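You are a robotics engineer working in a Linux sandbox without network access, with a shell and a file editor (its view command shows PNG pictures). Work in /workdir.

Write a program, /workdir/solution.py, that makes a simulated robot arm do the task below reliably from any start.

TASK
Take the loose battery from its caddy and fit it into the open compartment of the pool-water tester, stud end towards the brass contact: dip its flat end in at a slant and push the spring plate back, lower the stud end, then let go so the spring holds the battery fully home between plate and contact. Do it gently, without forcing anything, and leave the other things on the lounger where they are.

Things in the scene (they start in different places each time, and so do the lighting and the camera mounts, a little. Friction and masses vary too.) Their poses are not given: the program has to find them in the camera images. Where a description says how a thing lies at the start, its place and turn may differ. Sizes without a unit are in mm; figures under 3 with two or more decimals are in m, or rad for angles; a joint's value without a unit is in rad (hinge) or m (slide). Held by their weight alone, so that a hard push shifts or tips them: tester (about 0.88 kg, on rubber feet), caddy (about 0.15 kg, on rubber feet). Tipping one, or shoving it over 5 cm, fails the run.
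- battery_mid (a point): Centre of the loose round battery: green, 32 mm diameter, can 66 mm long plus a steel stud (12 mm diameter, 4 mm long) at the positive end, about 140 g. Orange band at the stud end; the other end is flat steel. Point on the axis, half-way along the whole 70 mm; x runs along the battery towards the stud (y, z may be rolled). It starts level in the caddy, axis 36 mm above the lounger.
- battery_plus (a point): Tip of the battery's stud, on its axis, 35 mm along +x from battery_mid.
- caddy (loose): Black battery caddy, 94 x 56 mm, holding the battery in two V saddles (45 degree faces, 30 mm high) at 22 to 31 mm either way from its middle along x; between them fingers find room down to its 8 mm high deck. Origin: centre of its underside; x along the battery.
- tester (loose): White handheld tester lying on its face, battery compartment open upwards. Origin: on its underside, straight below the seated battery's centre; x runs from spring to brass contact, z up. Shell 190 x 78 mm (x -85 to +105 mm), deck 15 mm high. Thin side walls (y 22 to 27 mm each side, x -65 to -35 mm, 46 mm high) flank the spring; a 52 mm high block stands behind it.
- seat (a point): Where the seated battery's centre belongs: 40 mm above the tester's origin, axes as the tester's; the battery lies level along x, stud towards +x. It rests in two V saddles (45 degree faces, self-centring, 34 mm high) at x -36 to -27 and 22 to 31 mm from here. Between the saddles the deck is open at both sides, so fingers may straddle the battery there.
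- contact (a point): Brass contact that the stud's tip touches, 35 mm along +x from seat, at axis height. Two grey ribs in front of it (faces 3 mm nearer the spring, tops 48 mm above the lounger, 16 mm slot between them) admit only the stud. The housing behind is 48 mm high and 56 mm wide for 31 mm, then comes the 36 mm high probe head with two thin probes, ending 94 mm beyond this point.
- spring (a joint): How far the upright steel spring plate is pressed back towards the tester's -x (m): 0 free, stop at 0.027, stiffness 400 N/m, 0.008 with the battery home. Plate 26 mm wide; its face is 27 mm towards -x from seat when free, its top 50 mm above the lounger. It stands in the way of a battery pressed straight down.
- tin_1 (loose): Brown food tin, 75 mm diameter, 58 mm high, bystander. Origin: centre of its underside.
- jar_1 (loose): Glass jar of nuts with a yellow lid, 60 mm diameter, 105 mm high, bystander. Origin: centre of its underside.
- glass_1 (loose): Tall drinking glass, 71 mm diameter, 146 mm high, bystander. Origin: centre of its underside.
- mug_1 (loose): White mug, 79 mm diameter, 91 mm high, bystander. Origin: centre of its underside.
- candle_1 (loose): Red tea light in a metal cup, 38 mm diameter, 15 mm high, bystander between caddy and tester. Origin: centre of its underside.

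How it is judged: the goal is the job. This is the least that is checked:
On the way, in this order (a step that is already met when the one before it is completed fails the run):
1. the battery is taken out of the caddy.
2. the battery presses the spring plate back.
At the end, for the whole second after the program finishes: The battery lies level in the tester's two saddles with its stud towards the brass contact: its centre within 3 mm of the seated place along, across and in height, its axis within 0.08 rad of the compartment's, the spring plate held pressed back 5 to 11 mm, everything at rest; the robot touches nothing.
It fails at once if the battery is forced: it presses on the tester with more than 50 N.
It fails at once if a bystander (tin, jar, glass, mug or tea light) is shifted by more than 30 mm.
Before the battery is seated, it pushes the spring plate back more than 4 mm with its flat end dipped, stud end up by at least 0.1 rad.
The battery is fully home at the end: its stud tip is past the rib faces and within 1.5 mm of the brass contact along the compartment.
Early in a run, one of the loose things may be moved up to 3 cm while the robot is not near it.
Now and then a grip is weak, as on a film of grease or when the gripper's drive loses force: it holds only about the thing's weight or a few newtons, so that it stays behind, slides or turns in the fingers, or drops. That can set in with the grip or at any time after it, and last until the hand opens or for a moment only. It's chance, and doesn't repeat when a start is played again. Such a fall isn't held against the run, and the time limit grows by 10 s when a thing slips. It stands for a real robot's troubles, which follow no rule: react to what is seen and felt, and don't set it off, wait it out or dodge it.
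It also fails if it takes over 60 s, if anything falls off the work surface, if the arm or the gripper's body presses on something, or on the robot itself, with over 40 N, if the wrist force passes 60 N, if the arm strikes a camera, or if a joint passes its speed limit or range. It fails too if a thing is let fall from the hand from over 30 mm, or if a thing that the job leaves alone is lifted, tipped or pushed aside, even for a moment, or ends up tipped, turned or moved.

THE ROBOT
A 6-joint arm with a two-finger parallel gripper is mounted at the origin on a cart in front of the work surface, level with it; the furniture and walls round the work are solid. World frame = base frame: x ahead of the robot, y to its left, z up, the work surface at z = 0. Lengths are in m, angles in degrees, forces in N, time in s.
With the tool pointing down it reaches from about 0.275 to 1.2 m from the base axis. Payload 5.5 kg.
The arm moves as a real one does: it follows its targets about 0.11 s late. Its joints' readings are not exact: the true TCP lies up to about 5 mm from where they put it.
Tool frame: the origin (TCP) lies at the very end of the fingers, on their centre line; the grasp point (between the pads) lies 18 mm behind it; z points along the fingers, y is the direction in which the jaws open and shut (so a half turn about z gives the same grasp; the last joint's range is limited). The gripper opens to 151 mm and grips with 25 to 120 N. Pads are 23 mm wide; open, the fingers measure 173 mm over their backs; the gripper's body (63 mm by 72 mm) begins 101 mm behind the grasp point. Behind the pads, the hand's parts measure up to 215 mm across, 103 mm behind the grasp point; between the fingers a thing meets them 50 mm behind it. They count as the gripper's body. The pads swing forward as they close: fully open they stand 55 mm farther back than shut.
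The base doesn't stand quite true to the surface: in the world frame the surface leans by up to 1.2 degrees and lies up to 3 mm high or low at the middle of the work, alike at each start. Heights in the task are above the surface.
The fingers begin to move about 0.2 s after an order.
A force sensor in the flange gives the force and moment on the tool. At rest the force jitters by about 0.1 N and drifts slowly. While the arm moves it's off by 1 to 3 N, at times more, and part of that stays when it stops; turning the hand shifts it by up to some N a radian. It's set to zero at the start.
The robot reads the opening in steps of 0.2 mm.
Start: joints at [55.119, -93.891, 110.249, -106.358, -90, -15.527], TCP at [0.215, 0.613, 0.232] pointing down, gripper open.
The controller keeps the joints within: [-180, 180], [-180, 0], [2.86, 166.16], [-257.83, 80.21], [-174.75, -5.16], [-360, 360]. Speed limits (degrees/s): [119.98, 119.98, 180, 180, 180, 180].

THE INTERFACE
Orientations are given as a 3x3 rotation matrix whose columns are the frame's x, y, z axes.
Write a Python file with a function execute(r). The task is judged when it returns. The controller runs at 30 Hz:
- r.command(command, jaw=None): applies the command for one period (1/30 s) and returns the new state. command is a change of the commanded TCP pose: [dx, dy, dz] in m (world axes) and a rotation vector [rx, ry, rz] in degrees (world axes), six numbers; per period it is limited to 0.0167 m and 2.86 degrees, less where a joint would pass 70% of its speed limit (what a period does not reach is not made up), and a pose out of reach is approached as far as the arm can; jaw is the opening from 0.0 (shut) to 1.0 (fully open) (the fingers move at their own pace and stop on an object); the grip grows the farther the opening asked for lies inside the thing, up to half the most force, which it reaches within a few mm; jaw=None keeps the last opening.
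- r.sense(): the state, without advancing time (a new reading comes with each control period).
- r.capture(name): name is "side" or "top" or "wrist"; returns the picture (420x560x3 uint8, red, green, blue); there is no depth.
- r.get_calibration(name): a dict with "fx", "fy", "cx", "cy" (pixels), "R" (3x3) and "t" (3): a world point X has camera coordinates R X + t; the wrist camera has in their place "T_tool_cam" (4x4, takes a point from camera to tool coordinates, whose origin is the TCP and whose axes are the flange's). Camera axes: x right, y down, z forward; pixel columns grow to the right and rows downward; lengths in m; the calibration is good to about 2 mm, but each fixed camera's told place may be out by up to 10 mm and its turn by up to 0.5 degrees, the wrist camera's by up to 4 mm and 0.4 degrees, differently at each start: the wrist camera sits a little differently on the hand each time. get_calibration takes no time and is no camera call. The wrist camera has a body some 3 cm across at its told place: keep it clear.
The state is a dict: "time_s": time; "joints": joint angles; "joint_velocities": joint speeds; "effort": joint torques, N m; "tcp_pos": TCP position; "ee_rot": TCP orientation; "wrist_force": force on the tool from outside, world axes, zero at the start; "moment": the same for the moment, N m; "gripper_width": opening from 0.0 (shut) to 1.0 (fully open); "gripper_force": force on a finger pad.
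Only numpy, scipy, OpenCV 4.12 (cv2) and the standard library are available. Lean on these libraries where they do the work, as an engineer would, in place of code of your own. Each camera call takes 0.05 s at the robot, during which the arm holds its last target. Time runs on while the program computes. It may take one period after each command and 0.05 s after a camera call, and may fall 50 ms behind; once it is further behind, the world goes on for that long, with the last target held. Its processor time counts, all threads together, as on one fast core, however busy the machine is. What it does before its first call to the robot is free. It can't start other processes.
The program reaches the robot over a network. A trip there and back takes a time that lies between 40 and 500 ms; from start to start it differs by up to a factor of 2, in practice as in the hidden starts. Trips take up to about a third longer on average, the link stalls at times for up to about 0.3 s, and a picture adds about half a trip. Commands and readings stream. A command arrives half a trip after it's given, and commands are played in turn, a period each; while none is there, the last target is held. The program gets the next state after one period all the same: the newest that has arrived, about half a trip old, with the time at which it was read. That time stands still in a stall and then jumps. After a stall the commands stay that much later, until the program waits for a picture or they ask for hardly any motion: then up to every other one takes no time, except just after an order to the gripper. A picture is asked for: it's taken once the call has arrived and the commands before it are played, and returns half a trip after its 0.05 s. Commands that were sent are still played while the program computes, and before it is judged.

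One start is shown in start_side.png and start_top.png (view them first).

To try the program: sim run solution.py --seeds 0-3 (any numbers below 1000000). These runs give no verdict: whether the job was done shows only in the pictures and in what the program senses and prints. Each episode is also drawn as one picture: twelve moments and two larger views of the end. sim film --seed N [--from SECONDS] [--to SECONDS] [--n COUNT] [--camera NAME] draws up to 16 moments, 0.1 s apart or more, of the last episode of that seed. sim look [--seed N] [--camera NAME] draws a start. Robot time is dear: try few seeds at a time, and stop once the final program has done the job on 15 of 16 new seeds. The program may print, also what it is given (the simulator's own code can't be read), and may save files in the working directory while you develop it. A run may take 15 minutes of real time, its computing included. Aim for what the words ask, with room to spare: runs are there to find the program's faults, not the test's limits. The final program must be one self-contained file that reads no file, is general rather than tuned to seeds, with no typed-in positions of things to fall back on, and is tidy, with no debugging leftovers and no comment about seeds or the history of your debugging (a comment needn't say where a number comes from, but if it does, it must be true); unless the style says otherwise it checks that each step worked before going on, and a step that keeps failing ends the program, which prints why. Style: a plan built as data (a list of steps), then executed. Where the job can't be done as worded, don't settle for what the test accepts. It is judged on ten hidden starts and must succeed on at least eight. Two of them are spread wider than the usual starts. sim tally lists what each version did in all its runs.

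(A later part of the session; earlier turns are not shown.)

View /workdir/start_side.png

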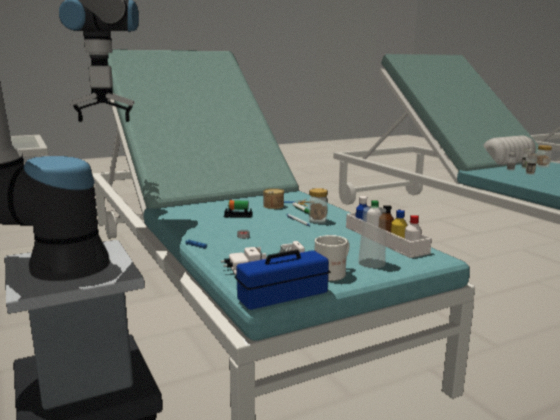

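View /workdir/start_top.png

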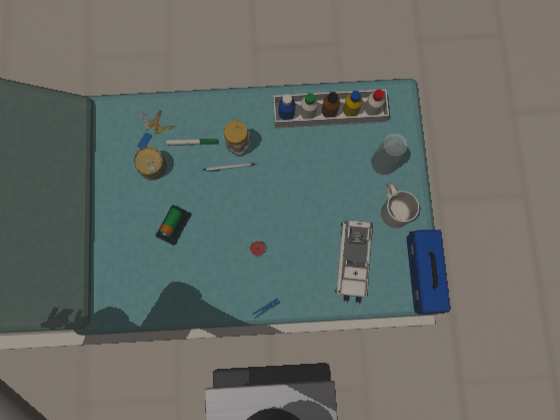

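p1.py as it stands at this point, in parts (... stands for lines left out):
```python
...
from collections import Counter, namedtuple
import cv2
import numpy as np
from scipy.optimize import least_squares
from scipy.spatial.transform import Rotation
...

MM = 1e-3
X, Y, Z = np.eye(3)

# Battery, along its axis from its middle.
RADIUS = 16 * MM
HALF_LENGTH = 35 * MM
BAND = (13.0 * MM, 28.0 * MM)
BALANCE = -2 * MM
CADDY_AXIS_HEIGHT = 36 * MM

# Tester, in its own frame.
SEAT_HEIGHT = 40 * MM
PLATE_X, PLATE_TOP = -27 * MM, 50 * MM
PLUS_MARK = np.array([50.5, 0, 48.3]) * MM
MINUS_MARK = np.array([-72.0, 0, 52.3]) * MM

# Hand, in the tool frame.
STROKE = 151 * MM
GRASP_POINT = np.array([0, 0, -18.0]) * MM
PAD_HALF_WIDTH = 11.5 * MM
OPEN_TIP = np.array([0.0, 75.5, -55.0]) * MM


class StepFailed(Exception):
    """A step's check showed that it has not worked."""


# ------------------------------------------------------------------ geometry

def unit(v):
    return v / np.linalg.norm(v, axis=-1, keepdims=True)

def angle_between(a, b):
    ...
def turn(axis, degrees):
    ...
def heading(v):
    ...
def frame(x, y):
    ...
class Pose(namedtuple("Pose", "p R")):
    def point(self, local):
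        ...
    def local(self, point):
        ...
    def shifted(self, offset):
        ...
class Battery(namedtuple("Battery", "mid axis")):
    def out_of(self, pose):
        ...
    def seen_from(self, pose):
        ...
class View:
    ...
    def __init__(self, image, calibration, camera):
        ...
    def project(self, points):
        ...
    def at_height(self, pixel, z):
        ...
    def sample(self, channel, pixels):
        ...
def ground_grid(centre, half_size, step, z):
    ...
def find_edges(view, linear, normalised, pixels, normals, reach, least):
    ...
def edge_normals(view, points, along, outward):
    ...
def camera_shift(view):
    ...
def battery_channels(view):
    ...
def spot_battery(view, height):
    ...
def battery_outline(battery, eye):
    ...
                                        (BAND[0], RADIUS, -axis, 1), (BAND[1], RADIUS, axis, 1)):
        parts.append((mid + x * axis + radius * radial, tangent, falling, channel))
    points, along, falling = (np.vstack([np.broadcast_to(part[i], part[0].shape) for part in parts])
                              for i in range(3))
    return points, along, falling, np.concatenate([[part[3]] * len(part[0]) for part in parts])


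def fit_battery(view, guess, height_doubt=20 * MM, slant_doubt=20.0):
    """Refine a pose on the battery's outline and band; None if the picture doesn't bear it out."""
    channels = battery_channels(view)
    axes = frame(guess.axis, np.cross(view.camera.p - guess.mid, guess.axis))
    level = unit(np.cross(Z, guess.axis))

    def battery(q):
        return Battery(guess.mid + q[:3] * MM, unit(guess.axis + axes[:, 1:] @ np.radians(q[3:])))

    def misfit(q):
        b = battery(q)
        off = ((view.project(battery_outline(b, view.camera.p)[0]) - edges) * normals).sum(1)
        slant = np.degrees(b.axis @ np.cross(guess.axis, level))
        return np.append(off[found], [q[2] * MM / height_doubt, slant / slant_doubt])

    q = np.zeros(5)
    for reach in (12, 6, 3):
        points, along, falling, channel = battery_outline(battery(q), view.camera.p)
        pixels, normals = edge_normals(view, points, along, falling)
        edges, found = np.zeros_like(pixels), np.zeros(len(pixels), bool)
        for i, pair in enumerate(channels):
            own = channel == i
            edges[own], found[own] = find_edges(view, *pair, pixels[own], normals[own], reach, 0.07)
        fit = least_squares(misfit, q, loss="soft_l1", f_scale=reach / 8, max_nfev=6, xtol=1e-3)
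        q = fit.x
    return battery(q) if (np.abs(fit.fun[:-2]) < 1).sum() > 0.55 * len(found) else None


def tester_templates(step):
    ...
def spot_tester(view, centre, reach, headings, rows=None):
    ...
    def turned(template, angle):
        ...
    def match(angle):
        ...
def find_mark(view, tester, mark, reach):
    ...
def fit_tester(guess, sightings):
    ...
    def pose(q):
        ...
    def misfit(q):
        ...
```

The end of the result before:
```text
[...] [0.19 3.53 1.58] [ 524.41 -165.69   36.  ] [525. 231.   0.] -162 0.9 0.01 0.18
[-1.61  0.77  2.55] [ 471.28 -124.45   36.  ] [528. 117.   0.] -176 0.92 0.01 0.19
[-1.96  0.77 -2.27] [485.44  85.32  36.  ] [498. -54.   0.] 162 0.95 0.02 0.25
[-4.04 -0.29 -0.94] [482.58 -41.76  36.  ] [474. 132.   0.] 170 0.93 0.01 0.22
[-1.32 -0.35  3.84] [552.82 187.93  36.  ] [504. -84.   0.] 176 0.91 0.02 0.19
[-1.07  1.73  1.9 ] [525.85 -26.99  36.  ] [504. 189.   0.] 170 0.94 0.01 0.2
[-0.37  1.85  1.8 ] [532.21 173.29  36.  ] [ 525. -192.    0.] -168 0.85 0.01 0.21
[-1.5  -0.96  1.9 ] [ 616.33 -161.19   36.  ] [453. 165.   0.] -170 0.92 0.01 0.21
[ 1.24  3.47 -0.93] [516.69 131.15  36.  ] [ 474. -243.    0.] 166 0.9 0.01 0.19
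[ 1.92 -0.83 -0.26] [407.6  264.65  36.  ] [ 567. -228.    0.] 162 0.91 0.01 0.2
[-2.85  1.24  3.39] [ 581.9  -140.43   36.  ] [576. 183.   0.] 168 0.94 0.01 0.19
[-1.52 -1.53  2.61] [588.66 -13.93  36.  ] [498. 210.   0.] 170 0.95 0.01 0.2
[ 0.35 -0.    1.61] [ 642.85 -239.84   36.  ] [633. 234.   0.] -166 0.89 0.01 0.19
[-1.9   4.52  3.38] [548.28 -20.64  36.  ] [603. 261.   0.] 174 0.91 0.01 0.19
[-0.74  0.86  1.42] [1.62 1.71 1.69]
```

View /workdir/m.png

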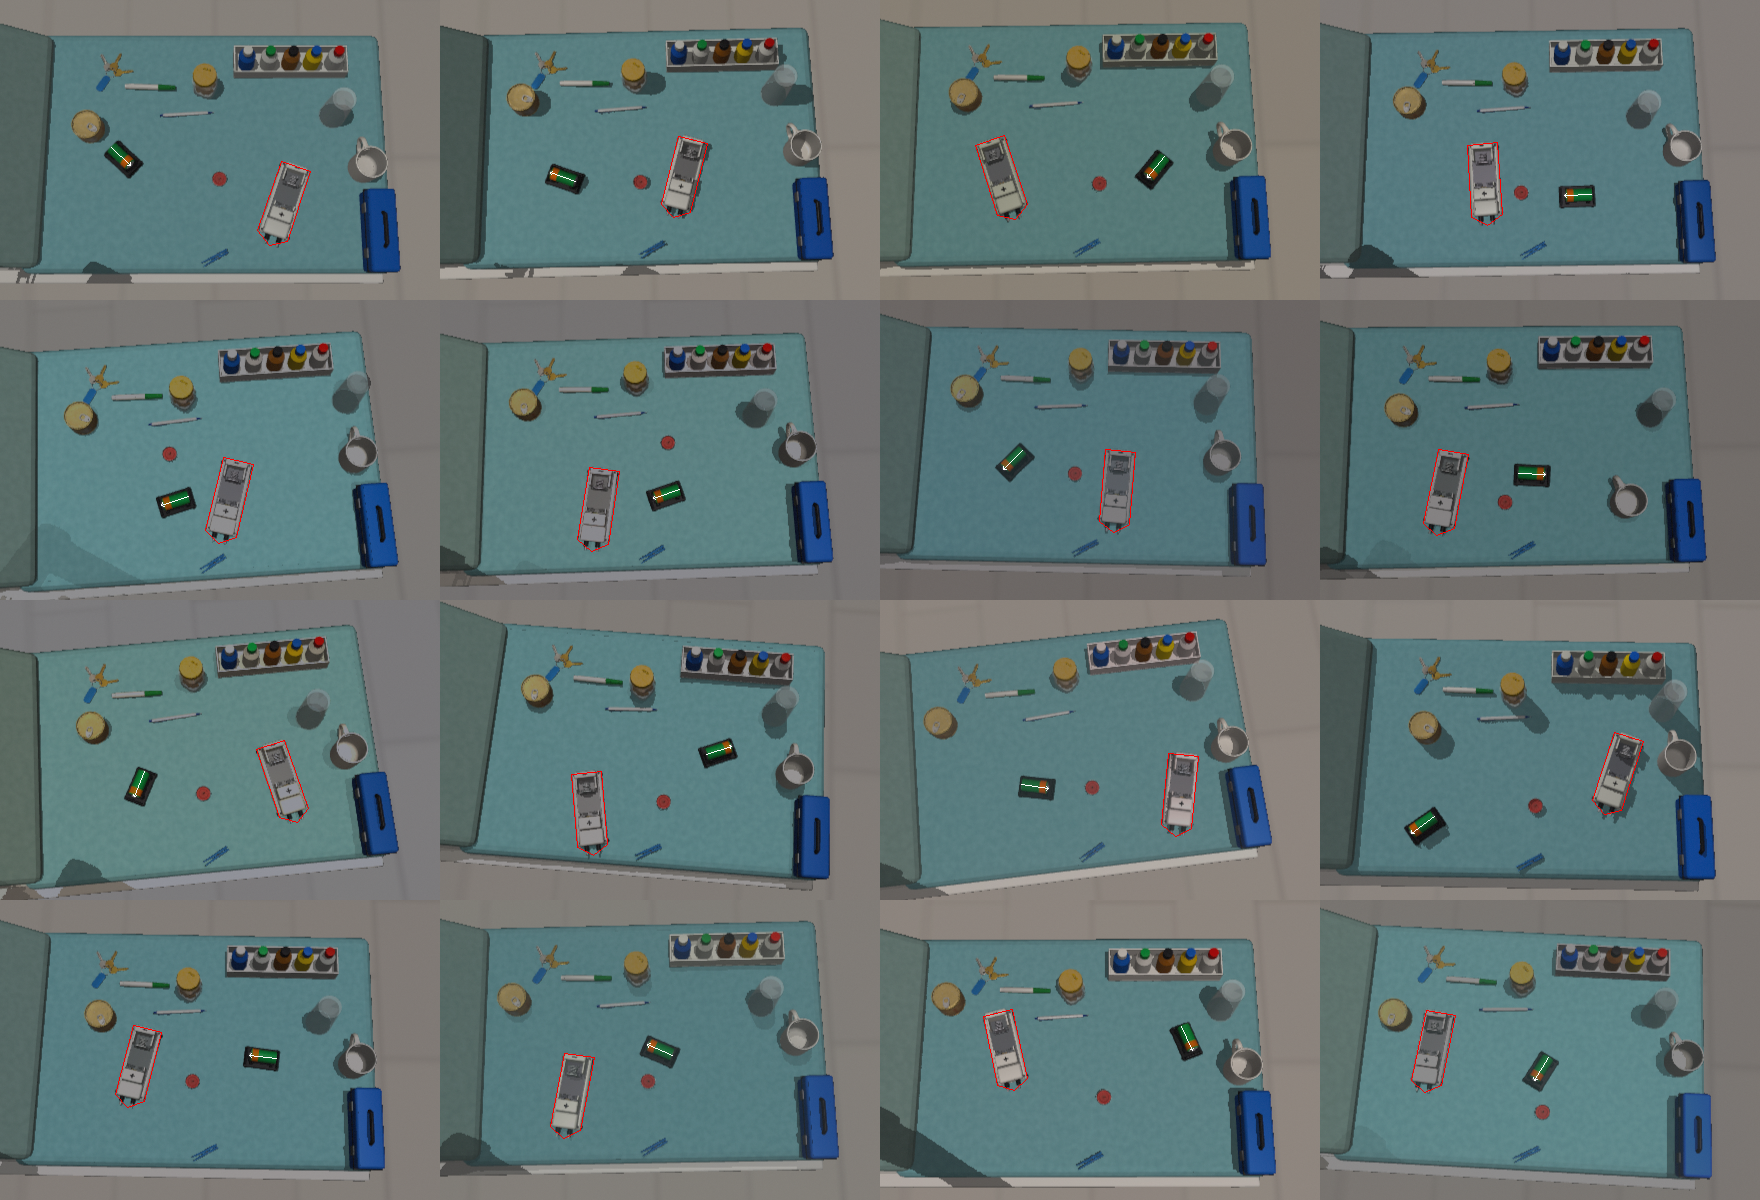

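```bash
cd /workdir; cat > t2.py <<'E'
from p1 import *
import pickle,time
np.set_printoptions(precision=2,suppress=True,linewidth=150)
D,c=pickle.load(open('d/e1.pkl','rb')); T=c['T_tool_cam']
def V(i,sh=np.array([.86,-.17,2.13]),rv=np.zeros(3)):
    im,s=D[i]; return View(im,c,Pose(s['tcp_pos']+s['ee_rot']@(T[:3,3]+sh*MM),s['ee_rot']@Rotation.from_rotvec(rv,degrees=True).as_matrix()@T[:3,:3]))
t=Pose(np.array([.492,-.18,0]),turn(Z,160)); obs=[]
for i in range(6):
    v=V(i); DBG.clear()
    try: tt=spot_tester(v,t.p,.05,160+np.arange(-20,21,10),215); print(tt.p*1e3,heading(tt.R[:,0]))
    except StepFailed as e: print(e)
    for k,m in enumerate((PLUS_MARK,MINUS_MARK)):
        p=find_mark(v,t,m,.012)
        if p is not None and (i,k)!=(4,0): obs.append((i,k,p))
        print(i,k,p)
    print(DBG)
def f(q):
    Vs=[V(i,q[6:9],q[9:12]) for i in range(6)]
    return np.r_[np.ravel([Vs[i].project(q[3*k:3*k+3]*MM)-p for i,k,p in obs]),q[6:9]/20,q[9:]/2]
q=least_squares(f,np.r_[t.point(PLUS_MARK)*1e3,t.point(MINUS_MARK)*1e3,np.zeros(6)]);print(q.fun);q=q.x
print(q,np.linalg.norm(q[:3]-q[3:6]))
# rectified views at the height of the plus sign, origin at the plus sign
ax=unit(q[:3]-q[3:6]+[0,0,4]); F=Pose(q[:3]*MM,frame(ax,np.cross(Z,ax)))
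O=[]
for i in (1,2,5):
    v=V(i,q[6:9],q[9:]); x,y=np.meshgrid(np.arange(-140,30,.125),np.arange(-20,20,.125))
    o=v.sample(v.image,v.project(F.point(np.dstack([x,y,0*x])*MM)))[...,::-1].astype('uint8').copy()
    for k in range(-140,30,5): cv2.line(o,((k+140)*8,0),((k+140)*8,110),(0,0,255)); k%10 or cv2.putText(o,str(k),((k+140)*8,20),0,.5,(0,255,255))
    O.append(o)
cv2.imwrite('m.png',np.vstack(O))
O=[]
for i in (6,7):
    v=V(i,q[6:9],q[9:]); b=spot_battery(v,.036); t0=time.time(); b2=fit_battery(v,b); print(b.mid*1e3,b2.mid*1e3,b2.axis,time.time()-t0)
    o=cv2.resize(D[i][0][130:290,220:340,::-1],None,fx=6,fy=6,interpolation=cv2.INTER_CUBIC)
    for p in v.project(battery_outline(b2,v.camera.p)[0]): cv2.circle(o,tuple(((p-[220,130]+.5)*6).astype(int)),1,(255,255,255),-1)
    O.append(o)
cv2.imwrite('m2.png',np.hstack(O))
E
python3 t2.py
```

View /workdir/m.png

View /workdir/m2.png

```text
[ 465. -180.    0.] 160.0
0 0 [276.27 127.47]
0 1 [274.44 260.12]
[0.6846226453781128, 0.9739426374435425, 0.9612857699394226]
[ 468. -180.    0.] 160.0
1 0 [275.67 136.19]
1 1 [273.75 298.21]
[0.5902446508407593, 0.9673323631286621, 0.9766646027565002]
[ 462. -177.    0.] 162.0
2 0 [276.32 163.97]
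2 1 [273.3  332.88]
[0.4654788672924042, 0.9726492762565613, 0.988676905632019]
[ 477. -183.    0.] 160.0
3 0 [274.74 120.28]
3 1 [274.12 251.24]
[0.7252669334411621, 0.9608892202377319, 0.9476437568664551]
[ 486. -180.    0.] 160.0
4 0 [204.8  218.92]
4 1 [374.12 227.63]
[0.49503007531166077, 0.8107829093933105, 0.979529857635498]
[ 489. -186.    0.] 160.0
5 0 [288.14 282.81]
5 1 [294.91 120.91]
[0.46323615312576294, 0.9684585332870483, 0.9731374382972717]
[ 0.39 -0.27 -0.    0.07  0.16  0.21 -0.53  0.05 -0.04  0.02 -0.75  0.13  0.38 -0.02 -0.57  0.22  0.5  -1.22  1.   -0.   -0.54  0.74  0.11 -0.1
  0.03 -0.2   0.    0.03]
[ 438.26 -168.88   47.73  556.48 -210.16   53.5     2.25   -2.07    0.65   -0.41    0.01    0.06] 125.35531332318307
[591.69 234.92  36.  ] [591.02 234.17  36.35] [-0.68 -0.74  0.  ] 0.09750199317932129
[591.57 235.51  36.  ] [590.52 234.18  37.1 ] [-0.68 -0.74  0.  ] 0.08745813369750977
```

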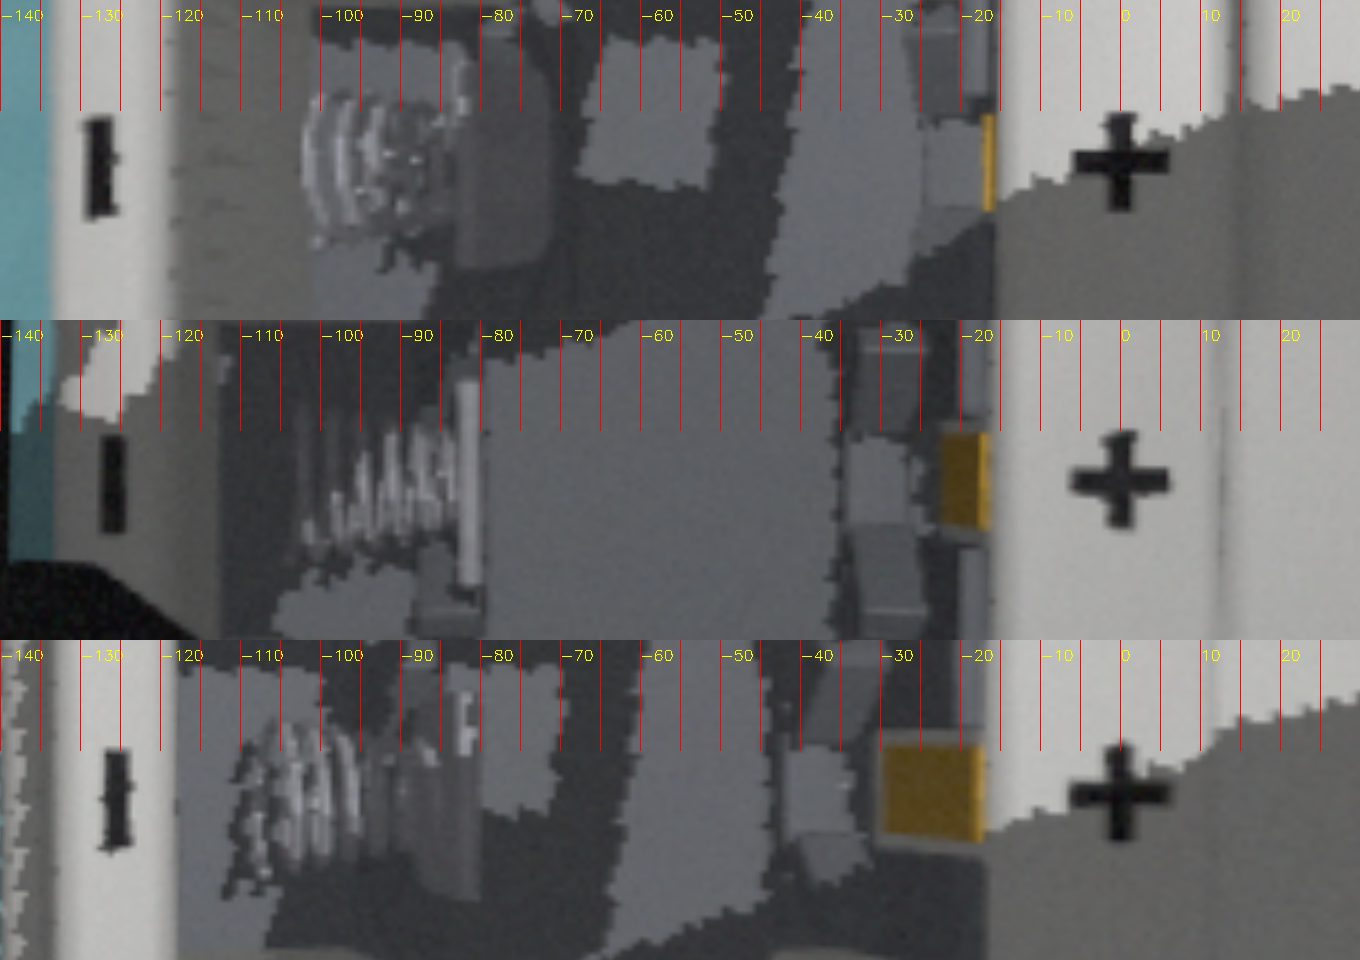

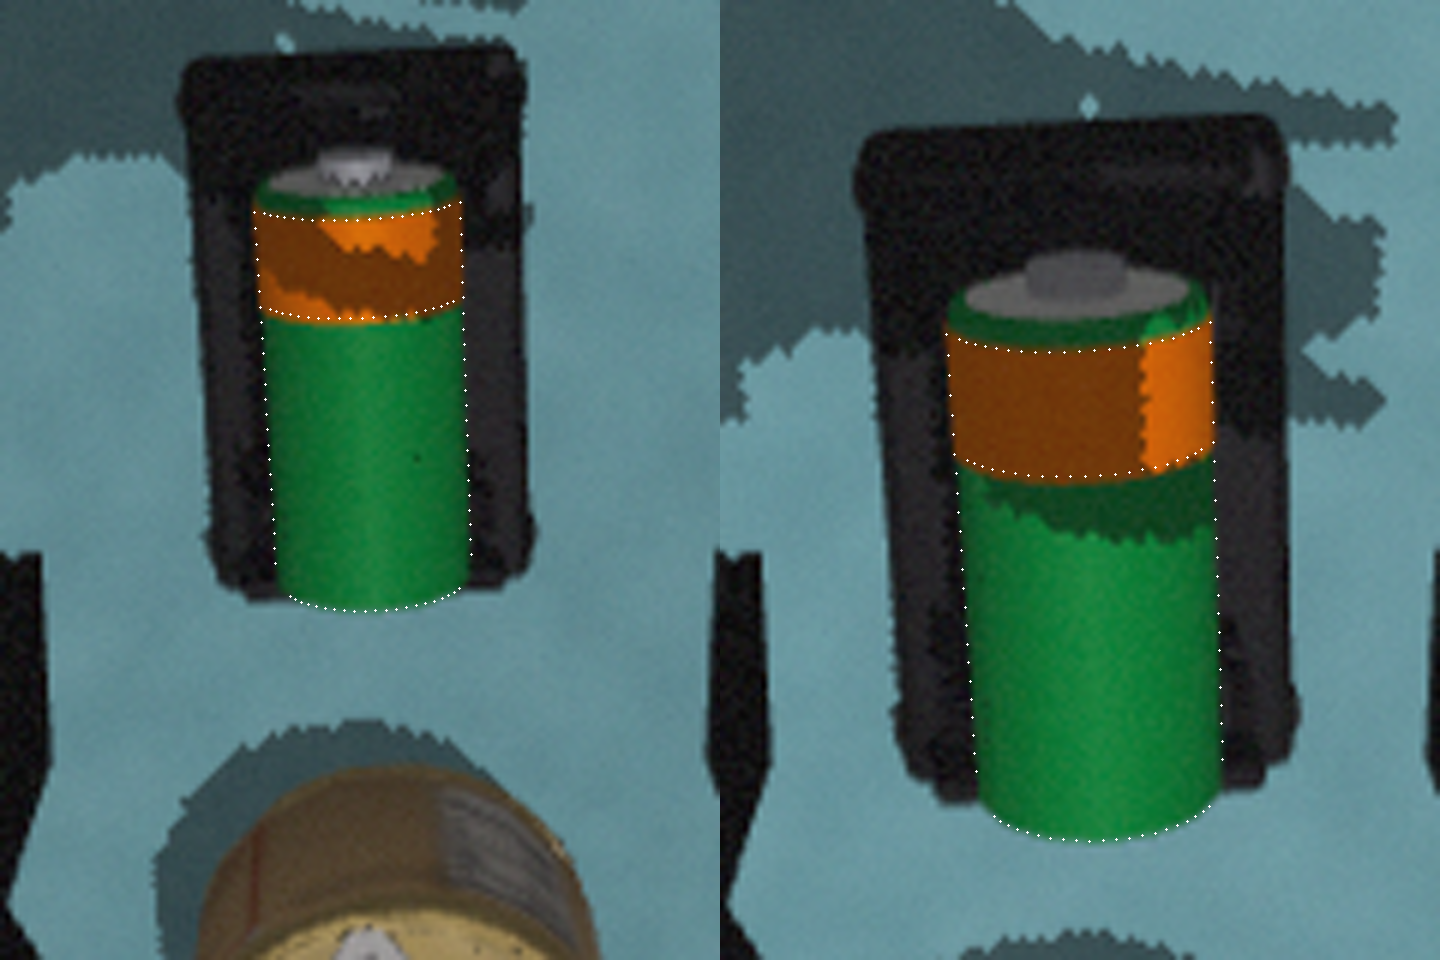

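```bash
cd /workdir; python3 - <<'E'
s=open('p1.py').read()
s=s.replace("\nDBG=[]\n","")
s=''.join(l for l in s.splitlines(True) if 'DBG' not in l)
s=s.replace("[50.5, 0, 48.3]","[52.5, 0, 48.3]").replace("[-72.0, 0, 52.3]","[-73.0, 0, 52.3]").replace("[0.0, 75.5, -55.0]","[1.0, 75.5, -56.4]").replace("(13.0 * MM, 28.0 * MM)","(12.4 * MM, 28.5 * MM)")
s=s.replace("GRASP_POINT = np.array([0, 0, -18.0]) * MM\n","GRASP_DEPTH = 18 * MM\n")
s=s.replace('''

class StepFailed''','''
# How the job is done.
PERIOD = 1 / 30
SLANT = 27.0
SQUEEZE = 13 * MM
DIP_HEIGHT = 44 * MM
CARRY_HEIGHT = 125 * MM
JAW_LOOK, JAW_CLEAR, JAW_GRIP = 75 * MM, 46 * MM, 24 * MM
MAX_FAILURES = 4


class StepFailed''')
s=s.replace('''def fit_battery(view, guess, height_doubt=20 * MM, slant_doubt=20.0):
    """Refine a pose on the battery's outline and band; None if the picture doesn't bear it out."""''','''def fit_battery(view, guess):
    """Refine a pose on the battery's outline and band: (share of the edges that agree, pose)."""''')
s=s.replace("    level = unit(np.cross(Z, guess.axis))\n","")
s=s.replace('''        b = battery(q)
        off = ((view.project(battery_outline(b, view.camera.p)[0]) - edges) * normals).sum(1)
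        slant = np.degrees(b.axis @ np.cross(guess.axis, level))
        return np.append(off[found], [q[2] * MM / height_doubt, slant / slant_doubt])
''','''        off = ((view.project(battery_outline(battery(q), view.camera.p)[0]) - edges) * normals).sum(1)
        return np.append(off[found], q / 40)
''')
s=s.replace('''    return battery(q) if (np.abs(fit.fun[:-2]) < 1).sum() > 0.55 * len(found) else None
''','''    return (np.abs(fit.fun[:-5]) < 1).sum() / len(found), battery(q)


def measure_battery(view, expected):
    """Pose of the battery in a close picture, even if it is not as expected; or None."""
    support, battery = fit_battery(view, expected)
    rough = spot_battery(view, expected.mid[2]) if support < 0.8 else None
    if rough:
        for slant in (0, 30, -30, 55, -55):
            guess = Battery(rough.mid, turn(np.cross(rough.axis, Z), slant) @ rough.axis)
            support, battery = max((support, battery), fit_battery(view, guess), key=lambda fit: fit[0])
            if support > 0.8:
                break
        support, battery = fit_battery(view, battery)
    return battery if support > 0.55 else None
''')
s+='''

# -------------------------------------------------------------------- motion

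def ease(u):
    return (1 - np.cos(np.pi * np.clip(u, 0, 1))) / 2


def hand_for(held, battery):
    """Hand pose that puts the held battery (tool frame) at a place, jaws moving level."""
    R = frame(battery.axis, np.cross(battery.axis, Z)) @ frame(held.axis, Y).T
    return Pose(battery.mid - R @ held.mid, R)


def hand_down(position, yaw):
    return Pose(np.array(position), turn(Z, yaw) @ np.diag([1.0, -1.0, -1.0]))


class Arm:
    """Streams smooth, force-guarded motions and takes pictures at rest."""

    def __init__(self, robot):
        self.robot = robot
        self.state = robot.sense()
        self.target = self.pose
        self.jaw = STROKE
        self.holding = False
        self.wrist = robot.get_calibration("wrist")
        mount = np.array(self.wrist["T_tool_cam"])
        self.mount = Pose(mount[:3, 3], mount[:3, :3])

    @property
    def pose(self):
        return Pose(np.array(self.state["tcp_pos"]), np.array(self.state["ee_rot"]))

    @property
    def force(self):
        return np.array(self.state["wrist_force"])

    @property
    def opening(self):
        return self.state["gripper_width"] * STROKE

    def send(self, pose):
        spin = Rotation.from_matrix(pose.R @ self.target.R.T).as_rotvec(degrees=True)
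        self.state = self.robot.command(np.append(pose.p - self.target.p, spin), self.jaw / STROKE)
        self.target = pose
        if self.holding and self.opening < 2 * RADIUS - 4 * MM:
            self.holding = False
            raise StepFailed("the battery has left the fingers")

    def wait(self, seconds):
        """Hold still; returns the mean force meanwhile."""
        forces = []
        for _ in range(round(seconds / PERIOD)):
            self.send(self.target)
            forces.append(self.force)
        return np.mean(forces, axis=0)

    def settle(self):
        """Wait until the arm has caught up with its target, or has stopped short of it."""
        for tick in range(90):
            self.send(self.target)
            miss = np.linalg.norm(self.pose.p - self.target.p)
            still = np.abs(self.state["joint_velocities"]).max() < 0.6
            if still and (miss < 0.3 * MM or tick > 35):
                break
        if miss > 2 * MM:
            self.target = self.pose

    def follow(self, path, seconds, limit=12.0):
        """Run along path(0..1); an unexpected force backs the hand off and fails the step."""
        start, rest = self.pose, self.force
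        ticks = max(int(np.ceil(seconds / PERIOD)), 4)
        trail = []
        for tick in range(1, ticks + 1):
            self.send(path(tick / ticks))
            trail.append(self.pose)
            drift = 0.25 * np.degrees(Rotation.from_matrix(self.pose.R @ start.R.T).magnitude())
            if limit and np.linalg.norm(self.force - rest) > limit + drift:
                self.move(trail[max(len(trail) - 4, 0)], limit=None)
                raise StepFailed("the hand met something")

    def move(self, goal, speed=0.15, limit=12.0):
        """Straight move with the given top speed."""
        start = self.target
        spin = Rotation.from_matrix(goal.R @ start.R.T).as_rotvec()
        seconds = np.pi / 2 * max(np.linalg.norm(goal.p - start.p) / speed, np.linalg.norm(spin) / 1.2)
        self.follow(lambda u: Pose(start.p + ease(u) * (goal.p - start.p),
                                   Rotation.from_rotvec(ease(u) * spin).as_matrix() @ start.R), seconds, limit)

    def travel(self, goal, height):
        """Move across the lounger at the given height, rising first and descending last."""
        start = self.target
        yaws = [heading(np.cross(Z, pose.R[:, 1])) for pose in (start, goal)]
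        swing = (yaws[1] - yaws[0] + 180) % 360 - 180
        last_joint = self.state["joints"][5] + heading(goal.p) - heading(start.p) - swing
        if abs(last_joint) > 330:
            swing += 360 * np.sign(last_joint)
        tilt = Rotation.from_matrix(start.R.T @ turn(Z, -swing) @ goal.R).as_rotvec()
        across = (goal.p - start.p) * [1, 1, 0]
        top = max(height, start.p[2], goal.p[2])
        up, down = (max(np.pi / 2 * (top - pose.p[2]) / 0.25, 0.4) for pose in (start, goal))
        over = max(np.pi / 2 * np.linalg.norm(across) / 0.35,
                   np.pi / 2 * np.hypot(swing, np.degrees(np.linalg.norm(tilt))) / 78, 0.4)
        leave = 0.6 * up if top > start.p[2] + MM else 0
        arrive = leave + max(over - 0.4 * down, 0.7 * over)
        seconds = max(leave + over, arrive + down)

        def path(u):
            t = u * seconds
            s = ease((t - leave) / over)
            rise = (top - start.p[2]) * ease(t / up) - (top - goal.p[2]) * ease((t - arrive) / down)
            return Pose(start.p + s * across + rise * Z,
                        turn(Z, s * swing) @ start.R @ Rotation.from_rotvec(s * tilt).as_matrix())

        self.follow(path, seconds, limit=20.0)

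    def touch(self, direction, reach, threshold, speed=2.5 * MM):
        """Creep along direction until the force against it grows; stays where that happened."""
        self.settle()
        rest = self.wait(0.2)
        start, sag = self.target, self.target.p - self.pose.p
        recent = []
        for travelled in np.arange(0, reach + 0.5 * speed, speed * PERIOD):
            self.send(start.shifted(min(travelled, reach) * direction))
            recent = recent[-1:] + [(rest - self.force) @ direction]
            if min(recent) > threshold:
                self.move(start.shifted((self.pose.p + sag - start.p) @ direction * direction), limit=None)
                return True
        return False

    def set_jaw(self, opening):
        """Order an opening and wait until the fingers have reached it or stopped on something."""
        self.jaw, self.holding = opening, False
        before, recent = self.opening, []
        for _ in range(60):
            self.send(self.target)
            recent = recent[-5:] + [self.opening]
            stopped = len(recent) > 5 and np.ptp(recent) < 0.3 * MM and abs(self.opening - before) > 2 * MM
            if abs(self.opening - opening) < MM or stopped and self.state["gripper_force"] > 0:
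                break

    def look(self):
        self.settle()
        image = self.robot.capture("wrist")
        self.state = self.robot.sense()
        return View(image, self.wrist, Pose(self.pose.point(self.mount.p), self.pose.R @ self.mount.R))

    def look_from_top(self):
        calibration = self.robot.get_calibration("top")
        R, t = np.array(calibration["R"]), np.array(calibration["t"])
        return View(self.robot.capture("top"), calibration, Pose(-R.T @ t, R.T))


# --------------------------------------------------------------------- steps

class Job:
    """What is known so far."""

    def __init__(self, robot):
        self.arm = Arm(robot)
        self.park = self.arm.pose
        self.tester = None
        self.battery = None  # in the world, as last seen lying loose
        self.caddy = None    # the battery's resting place in the caddy
        self.held = None     # in the tool frame, while in the fingers


def slanted(job, slant, squeeze, height):
    """Hand pose for the battery stud-up by slant, flat end at height, plate pushed back by squeeze."""
    axis = turn(Y, -slant) @ X
    flat = np.array([PLATE_X - squeeze + (PLATE_TOP - height) * np.tan(np.radians(slant)), 0, height])
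    return hand_for(job.held, Battery(flat + HALF_LENGTH * axis, axis).out_of(job.tester))


def check_grip(job, view):
    """Measure the battery in the fingers; returns whether it has slipped since last time."""
    hand = job.arm.pose
    seen = measure_battery(view, job.held.out_of(hand))
    if seen is None:
        raise StepFailed("the battery is not to be seen in the fingers")
    before, job.held = job.held, seen.seen_from(hand)
    along, _, depth = job.held.mid
    if abs(along + BALANCE) > 6 * MM or not -25 * MM < depth < -7 * MM or angle_between(job.held.axis, X) > 12:
        raise StepFailed("the battery has slipped in the fingers")
    return np.linalg.norm(job.held.mid - before.mid) > 2 * MM or angle_between(job.held.axis, before.axis) > 3


def track_tester(job, view):
    """Follow a slide of the tester by its plus sign."""
    pixel = find_mark(view, job.tester, PLUS_MARK, 8 * MM)
    if pixel is not None:
        expected = job.tester.point(PLUS_MARK)
        slide = view.at_height(pixel, expected[2]) - expected
        if np.linalg.norm(slide) > MM:
            job.tester = job.tester.shifted(slide)
            return True
    return False


def calibrate_camera(job):
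    arm = job.arm
    shift = camera_shift(View(arm.robot.capture("wrist"), arm.wrist, arm.mount))
    arm.mount = arm.mount.shifted(shift)


def survey(job):
    view = job.arm.look_from_top()
    job.tester = spot_tester(view, (0.6, 0), 0.36, range(0, 360, 10))
    job.battery = spot_battery(view, CADDY_AXIS_HEIGHT)
    if job.battery is None:
        raise StepFailed("the battery is not to be seen from the top")


def inspect_battery(job):
    """Measure the loose battery from close above."""
    arm = job.arm
    arm.jaw = JAW_LOOK
    for attempt in range(4):
        level = unit(job.battery.axis * [1, 1, 0])
        above = (job.battery.mid - 12 * MM * level) * [1, 1, 0] + max(job.battery.mid[2] + 45 * MM, 80 * MM) * Z
        arm.travel(hand_down(above, heading(level)), 0 if attempt else CARRY_HEIGHT)
        seen = measure_battery(arm.look(), job.battery)
        if seen is None:
            raise StepFailed("the battery is not where it was")
        before, job.battery = job.battery, seen
        in_caddy = job.caddy is None or np.linalg.norm(seen.mid - job.caddy.mid) < 12 * MM
        if np.linalg.norm(seen.mid - before.mid) < (20 if in_caddy else 2) * MM:
            job.caddy = seen if in_caddy else job.caddy
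            return
    raise StepFailed("the battery keeps rolling")


def grasp(job):
    arm = job.arm
    in_caddy = job.battery is job.caddy
    slant = np.degrees(np.arcsin(job.battery.axis[2]))
    if abs(slant) > 50:
        raise StepFailed("the battery stands on end")
    axis = turn(Y, slant - np.clip(slant, -35, 35)) @ X
    held = Battery(-(GRASP_DEPTH if in_caddy else 12 * MM) * Z - BALANCE * axis, axis)
    goal = hand_for(held, job.battery)
    arm.jaw = JAW_CLEAR
    arm.move(goal.shifted(-32 * MM * goal.R[:, 2]))
    if in_caddy:
        arm.move(goal, speed=0.06)
    else:
        arm.touch(goal.R[:, 2], 32 * MM, 4.0, speed=12 * MM)
    arm.settle()
    arm.set_jaw(JAW_GRIP)
    if abs(arm.opening - 2 * RADIUS) > 3 * MM:
        raise StepFailed("the fingers did not close on the battery")
    arm.holding, job.held = True, job.battery.seen_from(arm.pose)


def lift(job):
    arm = job.arm
    arm.move(arm.target.shifted(30 * MM * Z), speed=0.08)
    check_grip(job, arm.look())


def inspect_tester(job):
    """Measure tester and held battery together, the minus sign showing just behind the flat end."""
    arm = job.arm

    def viewpoint():
        axis = job.tester.R @ turn(Y, -SLANT) @ X
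        hand = hand_for(job.held, Battery(job.tester.p + 100 * MM * Z, axis))
        gap = hand.point(job.held.mid - (HALF_LENGTH + 8 * MM) * job.held.axis - RADIUS * Z)
        ray, minus = gap - hand.point(arm.mount.p), job.tester.point(MINUS_MARK)
        return hand.shifted(minus - gap - ray * (minus[2] - gap[2]) / ray[2])

    for attempt in range(5):
        arm.travel(viewpoint(), 0 if attempt else CARRY_HEIGHT - GRASP_DEPTH)
        view = arm.look()
        check_grip(job, view)
        plus = find_mark(view, job.tester, PLUS_MARK, 18 * MM)
        if plus is not None:
            expected = job.tester.point(PLUS_MARK)
            job.tester = job.tester.shifted(view.at_height(plus, expected[2]) - expected)
            minus = find_mark(view, job.tester, MINUS_MARK, 12 * MM)
            if minus is not None:
                job.tester = fit_tester(job.tester, [(view, PLUS_MARK, plus), (view, MINUS_MARK, minus)])
                if np.linalg.norm((viewpoint().p - arm.pose.p)[:2]) < 4 * MM:
                    return
                continue
            if not attempt:
                continue
        yaw = heading(job.tester.R[:, 0])
        job.tester = spot_tester(view, job.tester.p, 60 * MM, yaw + np.arange(-24, 25, 8), rows=215)
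    raise StepFailed("the tester's signs are not to be seen")


def dip(job):
    entry = slanted(job, SLANT, -4 * MM, DIP_HEIGHT)
    job.arm.move(entry.shifted(22 * MM * Z), speed=0.1)
    job.arm.move(entry, speed=0.04)
    view = job.arm.look()
    check_grip(job, view)
    track_tester(job, view)


def push_spring(job):
    arm = job.arm
    rest = arm.wait(0.15)
    for _ in range(3):
        arm.move(slanted(job, SLANT, SQUEEZE, DIP_HEIGHT), speed=0.025)
        view = arm.look()
        if not any([check_grip(job, view), track_tester(job, view)]):
            if (arm.wait(0.15) - rest) @ job.tester.R[:, 0] < 2.0:
                raise StepFailed("the spring does not push back")
            return
    raise StepFailed("the battery or the tester keeps sliding")


def lower_stud_end(job):
    arm = job.arm
    arm.move(slanted(job, SLANT, SQUEEZE, DIP_HEIGHT), speed=0.025)
    arm.follow(lambda u: slanted(job, SLANT * (1 - ease(u)), SQUEEZE - MM * ease(2 * u - 1),
                                 DIP_HEIGHT - MM * ease(u)), 1.8, limit=8.0)
    view = arm.look()
    check_grip(job, view)
    track_tester(job, view)
    lying = job.held.out_of(arm.pose).seen_from(job.tester)
    if angle_between(lying.axis, X) > 5 or lying.mid[0] > 1.5 * MM:
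        raise StepFailed("the stud end did not go down in front of the contact")


def seat(job):
    """Down into the saddles, then forward until the stud meets the contact."""
    arm = job.arm
    forward, up = job.tester.R[:, 0], job.tester.R[:, 2]
    squeeze = PLATE_X + HALF_LENGTH - job.held.out_of(arm.pose).seen_from(job.tester).mid[0]
    arm.move(slanted(job, 0, min(squeeze, 10.5 * MM), SEAT_HEIGHT + 2 * MM), speed=0.01)
    if not arm.touch(-up, 5 * MM, 2.0):
        raise StepFailed("the battery does not meet the saddles")
    arm.move(arm.target.shifted(0.3 * MM * up))
    arm.touch(forward, 3.5 * MM, 3.0)


def release(job):
    arm = job.arm
    arm.settle()
    job.battery = job.held.out_of(arm.pose)
    arm.set_jaw(JAW_CLEAR)
    arm.move(arm.target.shifted(45 * MM * Z), speed=0.1)


def is_home(job):
    lying = job.battery.seen_from(job.tester)
    miss = np.abs(lying.mid - SEAT_HEIGHT * Z)
    return (miss < np.array([1.8, 2.5, 3.5]) * MM).all() and angle_between(lying.axis, X) < 4


def verify(job):
    view = job.arm.look()
    seen = measure_battery(view, job.battery)
    if seen is None:
        raise StepFailed("the battery is not to be seen in the tester")
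    job.battery = seen
    track_tester(job, view)
    if not is_home(job):
        raise StepFailed("the battery is not fully home")


def back_off(job):
    arm = job.arm
    if not arm.holding and arm.jaw < JAW_CLEAR:
        arm.set_jaw(JAW_CLEAR)
    rise = max(75 * MM - arm.target.p[2], 0)
    arm.move(arm.target.shifted(rise * Z), speed=0.07, limit=None)


def put_back(job):
    """Lay a battery that sits badly in the fingers back into the caddy."""
    arm = job.arm
    if not arm.holding:
        return

    def resting():
        seen = measure_battery(arm.look(), job.held.out_of(arm.pose))
        job.held = seen.seen_from(arm.pose) if seen else job.held
        slant = np.degrees(np.arctan2(-job.held.axis[2], job.held.axis[0]))
        held = Battery(job.held.mid, turn(Y, np.clip(slant, -40, 40)) @ X)
        overhang = held.mid @ held.axis - np.clip(held.mid @ held.axis, -8 * MM, 8 * MM)
        return hand_for(held, Battery(job.caddy.mid + overhang * job.caddy.axis, job.caddy.axis))

    far = np.linalg.norm((arm.target.p - job.caddy.mid)[:2]) > 30 * MM
    arm.travel(hand_for(Battery(job.held.mid, X), job.caddy).shifted(45 * MM * Z), 100 * MM if far else 0)
    goal = resting()
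    arm.move(goal.shifted(20 * MM * Z))
    arm.move(goal.shifted(5 * MM * Z), speed=0.04)
    arm.touch(-Z, 7 * MM, 2.0, speed=6 * MM)
    job.battery = job.caddy
    arm.set_jaw(JAW_CLEAR)
    arm.move(arm.target.shifted(45 * MM * Z), speed=0.1)


def search(job):
    """Look for the loose battery below the hand, then more widely, then from the top camera."""
    arm = job.arm
    arm.jaw = 110 * MM
    yaw = heading(np.cross(Z, arm.target.R[:, 1]))
    for height in (None, 260 * MM):
        if height:
            arm.travel(hand_down([*arm.target.p[:2], height], yaw), 0)
        job.battery = spot_battery(arm.look(), 30 * MM)
        if job.battery:
            return
    arm.travel(job.park, 0)
    arm.settle()
    survey(job)


# ---------------------------------------------------------------------- plan

Step = namedtuple("Step", "name action")

PREPARE = [
    Step("calibrate the wrist camera", calibrate_camera),
    Step("survey the lounger", survey),
]
FIT = [
    Step("inspect the battery", inspect_battery),
    Step("grasp the battery", grasp),
    Step("lift the battery", lift),
    Step("inspect the tester", inspect_tester),
    Step("dip the flat end in", dip),
    Step("push the spring back", push_spring),
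    Step("lower the stud end", lower_stud_end),
    Step("seat the battery", seat),
    Step("let go", release),
    Step("check that the battery is home", verify),
]
RECOVER = [
    Step("back off", back_off),
    Step("put the battery back", put_back),
    Step("search for the battery", search),
]


def execute(r):
    job = Job(r)
    plan = PREPARE + FIT
    failures = Counter()
    while plan:
        step, *plan = plan
        try:
            step.action(job)
        except StepFailed as why:
            failures[step] += 1
            print(f"{job.arm.state['time_s']:.1f} s: could not {step.name}: {why}")
            if failures[step] == MAX_FAILURES:
                print("Giving up: this step keeps failing.")
                return
            plan = [step] + plan if step in PREPARE else RECOVER + FIT
    print("The battery is home.")
'''
open('solution.py','w').write(s)
E
cat > harness.py <<'E'

# ======== development harness
import pickle, hashlib
_exec = execute
FAULT = globals().get('FAULT')
class Rec:
    def __init__(s,r): s.r=r; s.log=[]; s.pics=[]; s.step=''; s.job=None; s.tick=0
    def command(s,c,jaw=None):
        s.tick+=1
        if FAULT: c,jaw=FAULT(s,c,jaw)
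        st=s.r.command(c,jaw); s.log.append((s.step,st)); return st
    def sense(s): return s.r.sense()
    def get_calibration(s,n): return s.r.get_calibration(n)
    def capture(s,n):
        im=s.r.capture(n); s.pics.append((s.step,n,im,s.r.sense())); return im
def execute(r):
    np.set_printoptions(precision=1,suppress=True,linewidth=200)
    R=Rec(r); info=[]
    def wrap(st):
        def f(job):
            R.step=st.action.__name__; R.job=job; R.tick=0
            try: return st.action(job)
            finally:
                a=job.arm; m=f"{a.state['time_s']:5.1f} {R.step:16s}"
                if a.holding:
                    m+=f" held {job.held.mid*1e3} {job.held.axis[1:]*57.3} w {a.opening*1e3:.1f} g {a.state['gripper_force']:.0f}"
                    b=job.held.out_of(a.target).seen_from(job.tester)
                elif job.battery: b=job.battery.seen_from(job.tester)
                else: b=None
                if b: m+=f" inT {b.mid*1e3} {b.axis[1:]*57.3} F {a.force@job.tester.R} T {job.tester.p*1e3} {heading(job.tester.R[:,0]):.1f}"
                print(m); info.append((R.step,job.tester and tuple(job.tester),job.held and tuple(job.held),job.battery and tuple(job.battery),tuple(a.mount)))
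        return st._replace(action=f)
    for L in (PREPARE,FIT,RECOVER): L[:]=[wrap(s) for s in L]
    try: _exec(R)
    finally:
        n='d/r_%s.pkl'%hashlib.md5(r.get_calibration('top')['t'].tobytes()).hexdigest()[:4]; print(n)
        pickle.dump(dict(log=R.log,pics=R.pics,info=info,cal=r.get_calibration('wrist'),top=r.get_calibration('top')),open(n,'wb'))
E
cat solution.py harness.py > dev.py; sim run dev.py --seeds 0
```

```text
seed 0: ran (26.43 s, 0.1 s of it while the program computed)
  peaks (forces smoothed over 0.04 s; joint_speed as a share of its limit): {'wrist_N': 11.02, 'joint_speed': 0.56}
  printed:
      0.0 calibrate_camera
      0.0 survey           inT [  46.3 -430.2   36. ] [53.1  0. ] F [0. 0. 0.] T [ 492. -180.    0.] 160.0
      4.8 inspect_battery  inT [  48.8 -423.4   36.6] [53.   0.6] F [ 1.  17.5  0.1] T [ 492. -180.    0.] 160.0
      6.9 grasp            inT [  48.8 -423.4   36.6] [53.   0.6] F [ 4.1 19.3  9.3] T [ 492. -180.    0.] 160.0
    6.9 s: could not grasp the battery: the fingers did not close on the battery
      8.7 back_off         inT [  48.8 -423.4   36.6] [53.   0.6] F [ 0.6 18.2 -0.4] T [ 492. -180.    0.] 160.0
      8.7 put_back         inT [  48.8 -423.4   36.6] [53.   0.6] F [ 0.6 18.2 -0.4] T [ 492. -180.    0.] 160.0
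      9.1 search           inT [  46.9 -426.1   30. ] [53.1  0. ] F [ 0.9 17.4  0.1] T [ 492. -180.    0.] 160.0
     10.7 inspect_battery  inT [  48.1 -423.3   36.7] [53.   0.7] F [ 0.8 17.3  0.1] T [ 492. -180.    0.] 160.0
     12.8 grasp            inT [  48.1 -423.3   36.7] [53.   0.7] F [ 4.2 18.7  9.3] T [ 492. -180.    0.] 160.0
    12.8 s: could not grasp the battery: the fingers did not close on the battery
     14.5 back_off         inT [  48.1 -423.3   36.7] [53.   0.7] F [ 0.8 17.6 -0.2] T [ 492. -180.    0.] 160.0
     14.5 put_back         inT [  48.1 -423.3   36.7] [53.   0.7] F [ 0.8 17.6 -0.2] T [ 492. -180.    0.] 160.0
     15.1 search           inT [  46.1 -426.    30. ] [53.2  0. ] F [ 0.8 17.1 -0.1] T [ 492. -180.    0.] 160.0
     16.5 inspect_battery  inT [  47.3 -423.1   36.7] [53.   0.7] F [ 1.  17.4  0.5] T [ 492. -180.    0.] 160.0
     18.6 grasp            inT [  47.3 -423.1   36.7] [53.   0.7] F [ 3.9 19.1  9.7] T [ 492. -180.    0.] 160.0
    18.6 s: could not grasp the battery: the fingers did not close on the battery
     20.4 back_off         inT [  47.3 -423.1   36.7] [53.   0.7] F [ 0.6 17.2  0.4] T [ 492. -180.    0.] 160.0
     20.4 put_back         inT [  47.3 -423.1   36.7] [53.   0.7] F [ 0.6 17.2  0.4] T [ 492. -180.    0.] 160.0
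     20.9 search           inT [  45.4 -425.8   30. ] [53.2  0. ] F [ 0.7 17.2 -0.1] T [ 492. -180.    0.] 160.0
     22.6 inspect_battery  inT [  46.7 -423.    36.7] [53.1  0.7] F [ 0.7 17.3 -0. ] T [ 492. -180.    0.] 160.0
     25.0 grasp            inT [  46.7 -423.    36.7] [53.1  0.7] F [ 4.1 19.2  9.1] T [ 492. -180.    0.] 160.0
    25.0 s: could not grasp the battery: the fingers did not close on the battery
    Giving up: this step keeps failing.
    d/r_05af.pkl
seed 0 drawn, picture: /workdir/pics/film_19_0.png
1 run
```

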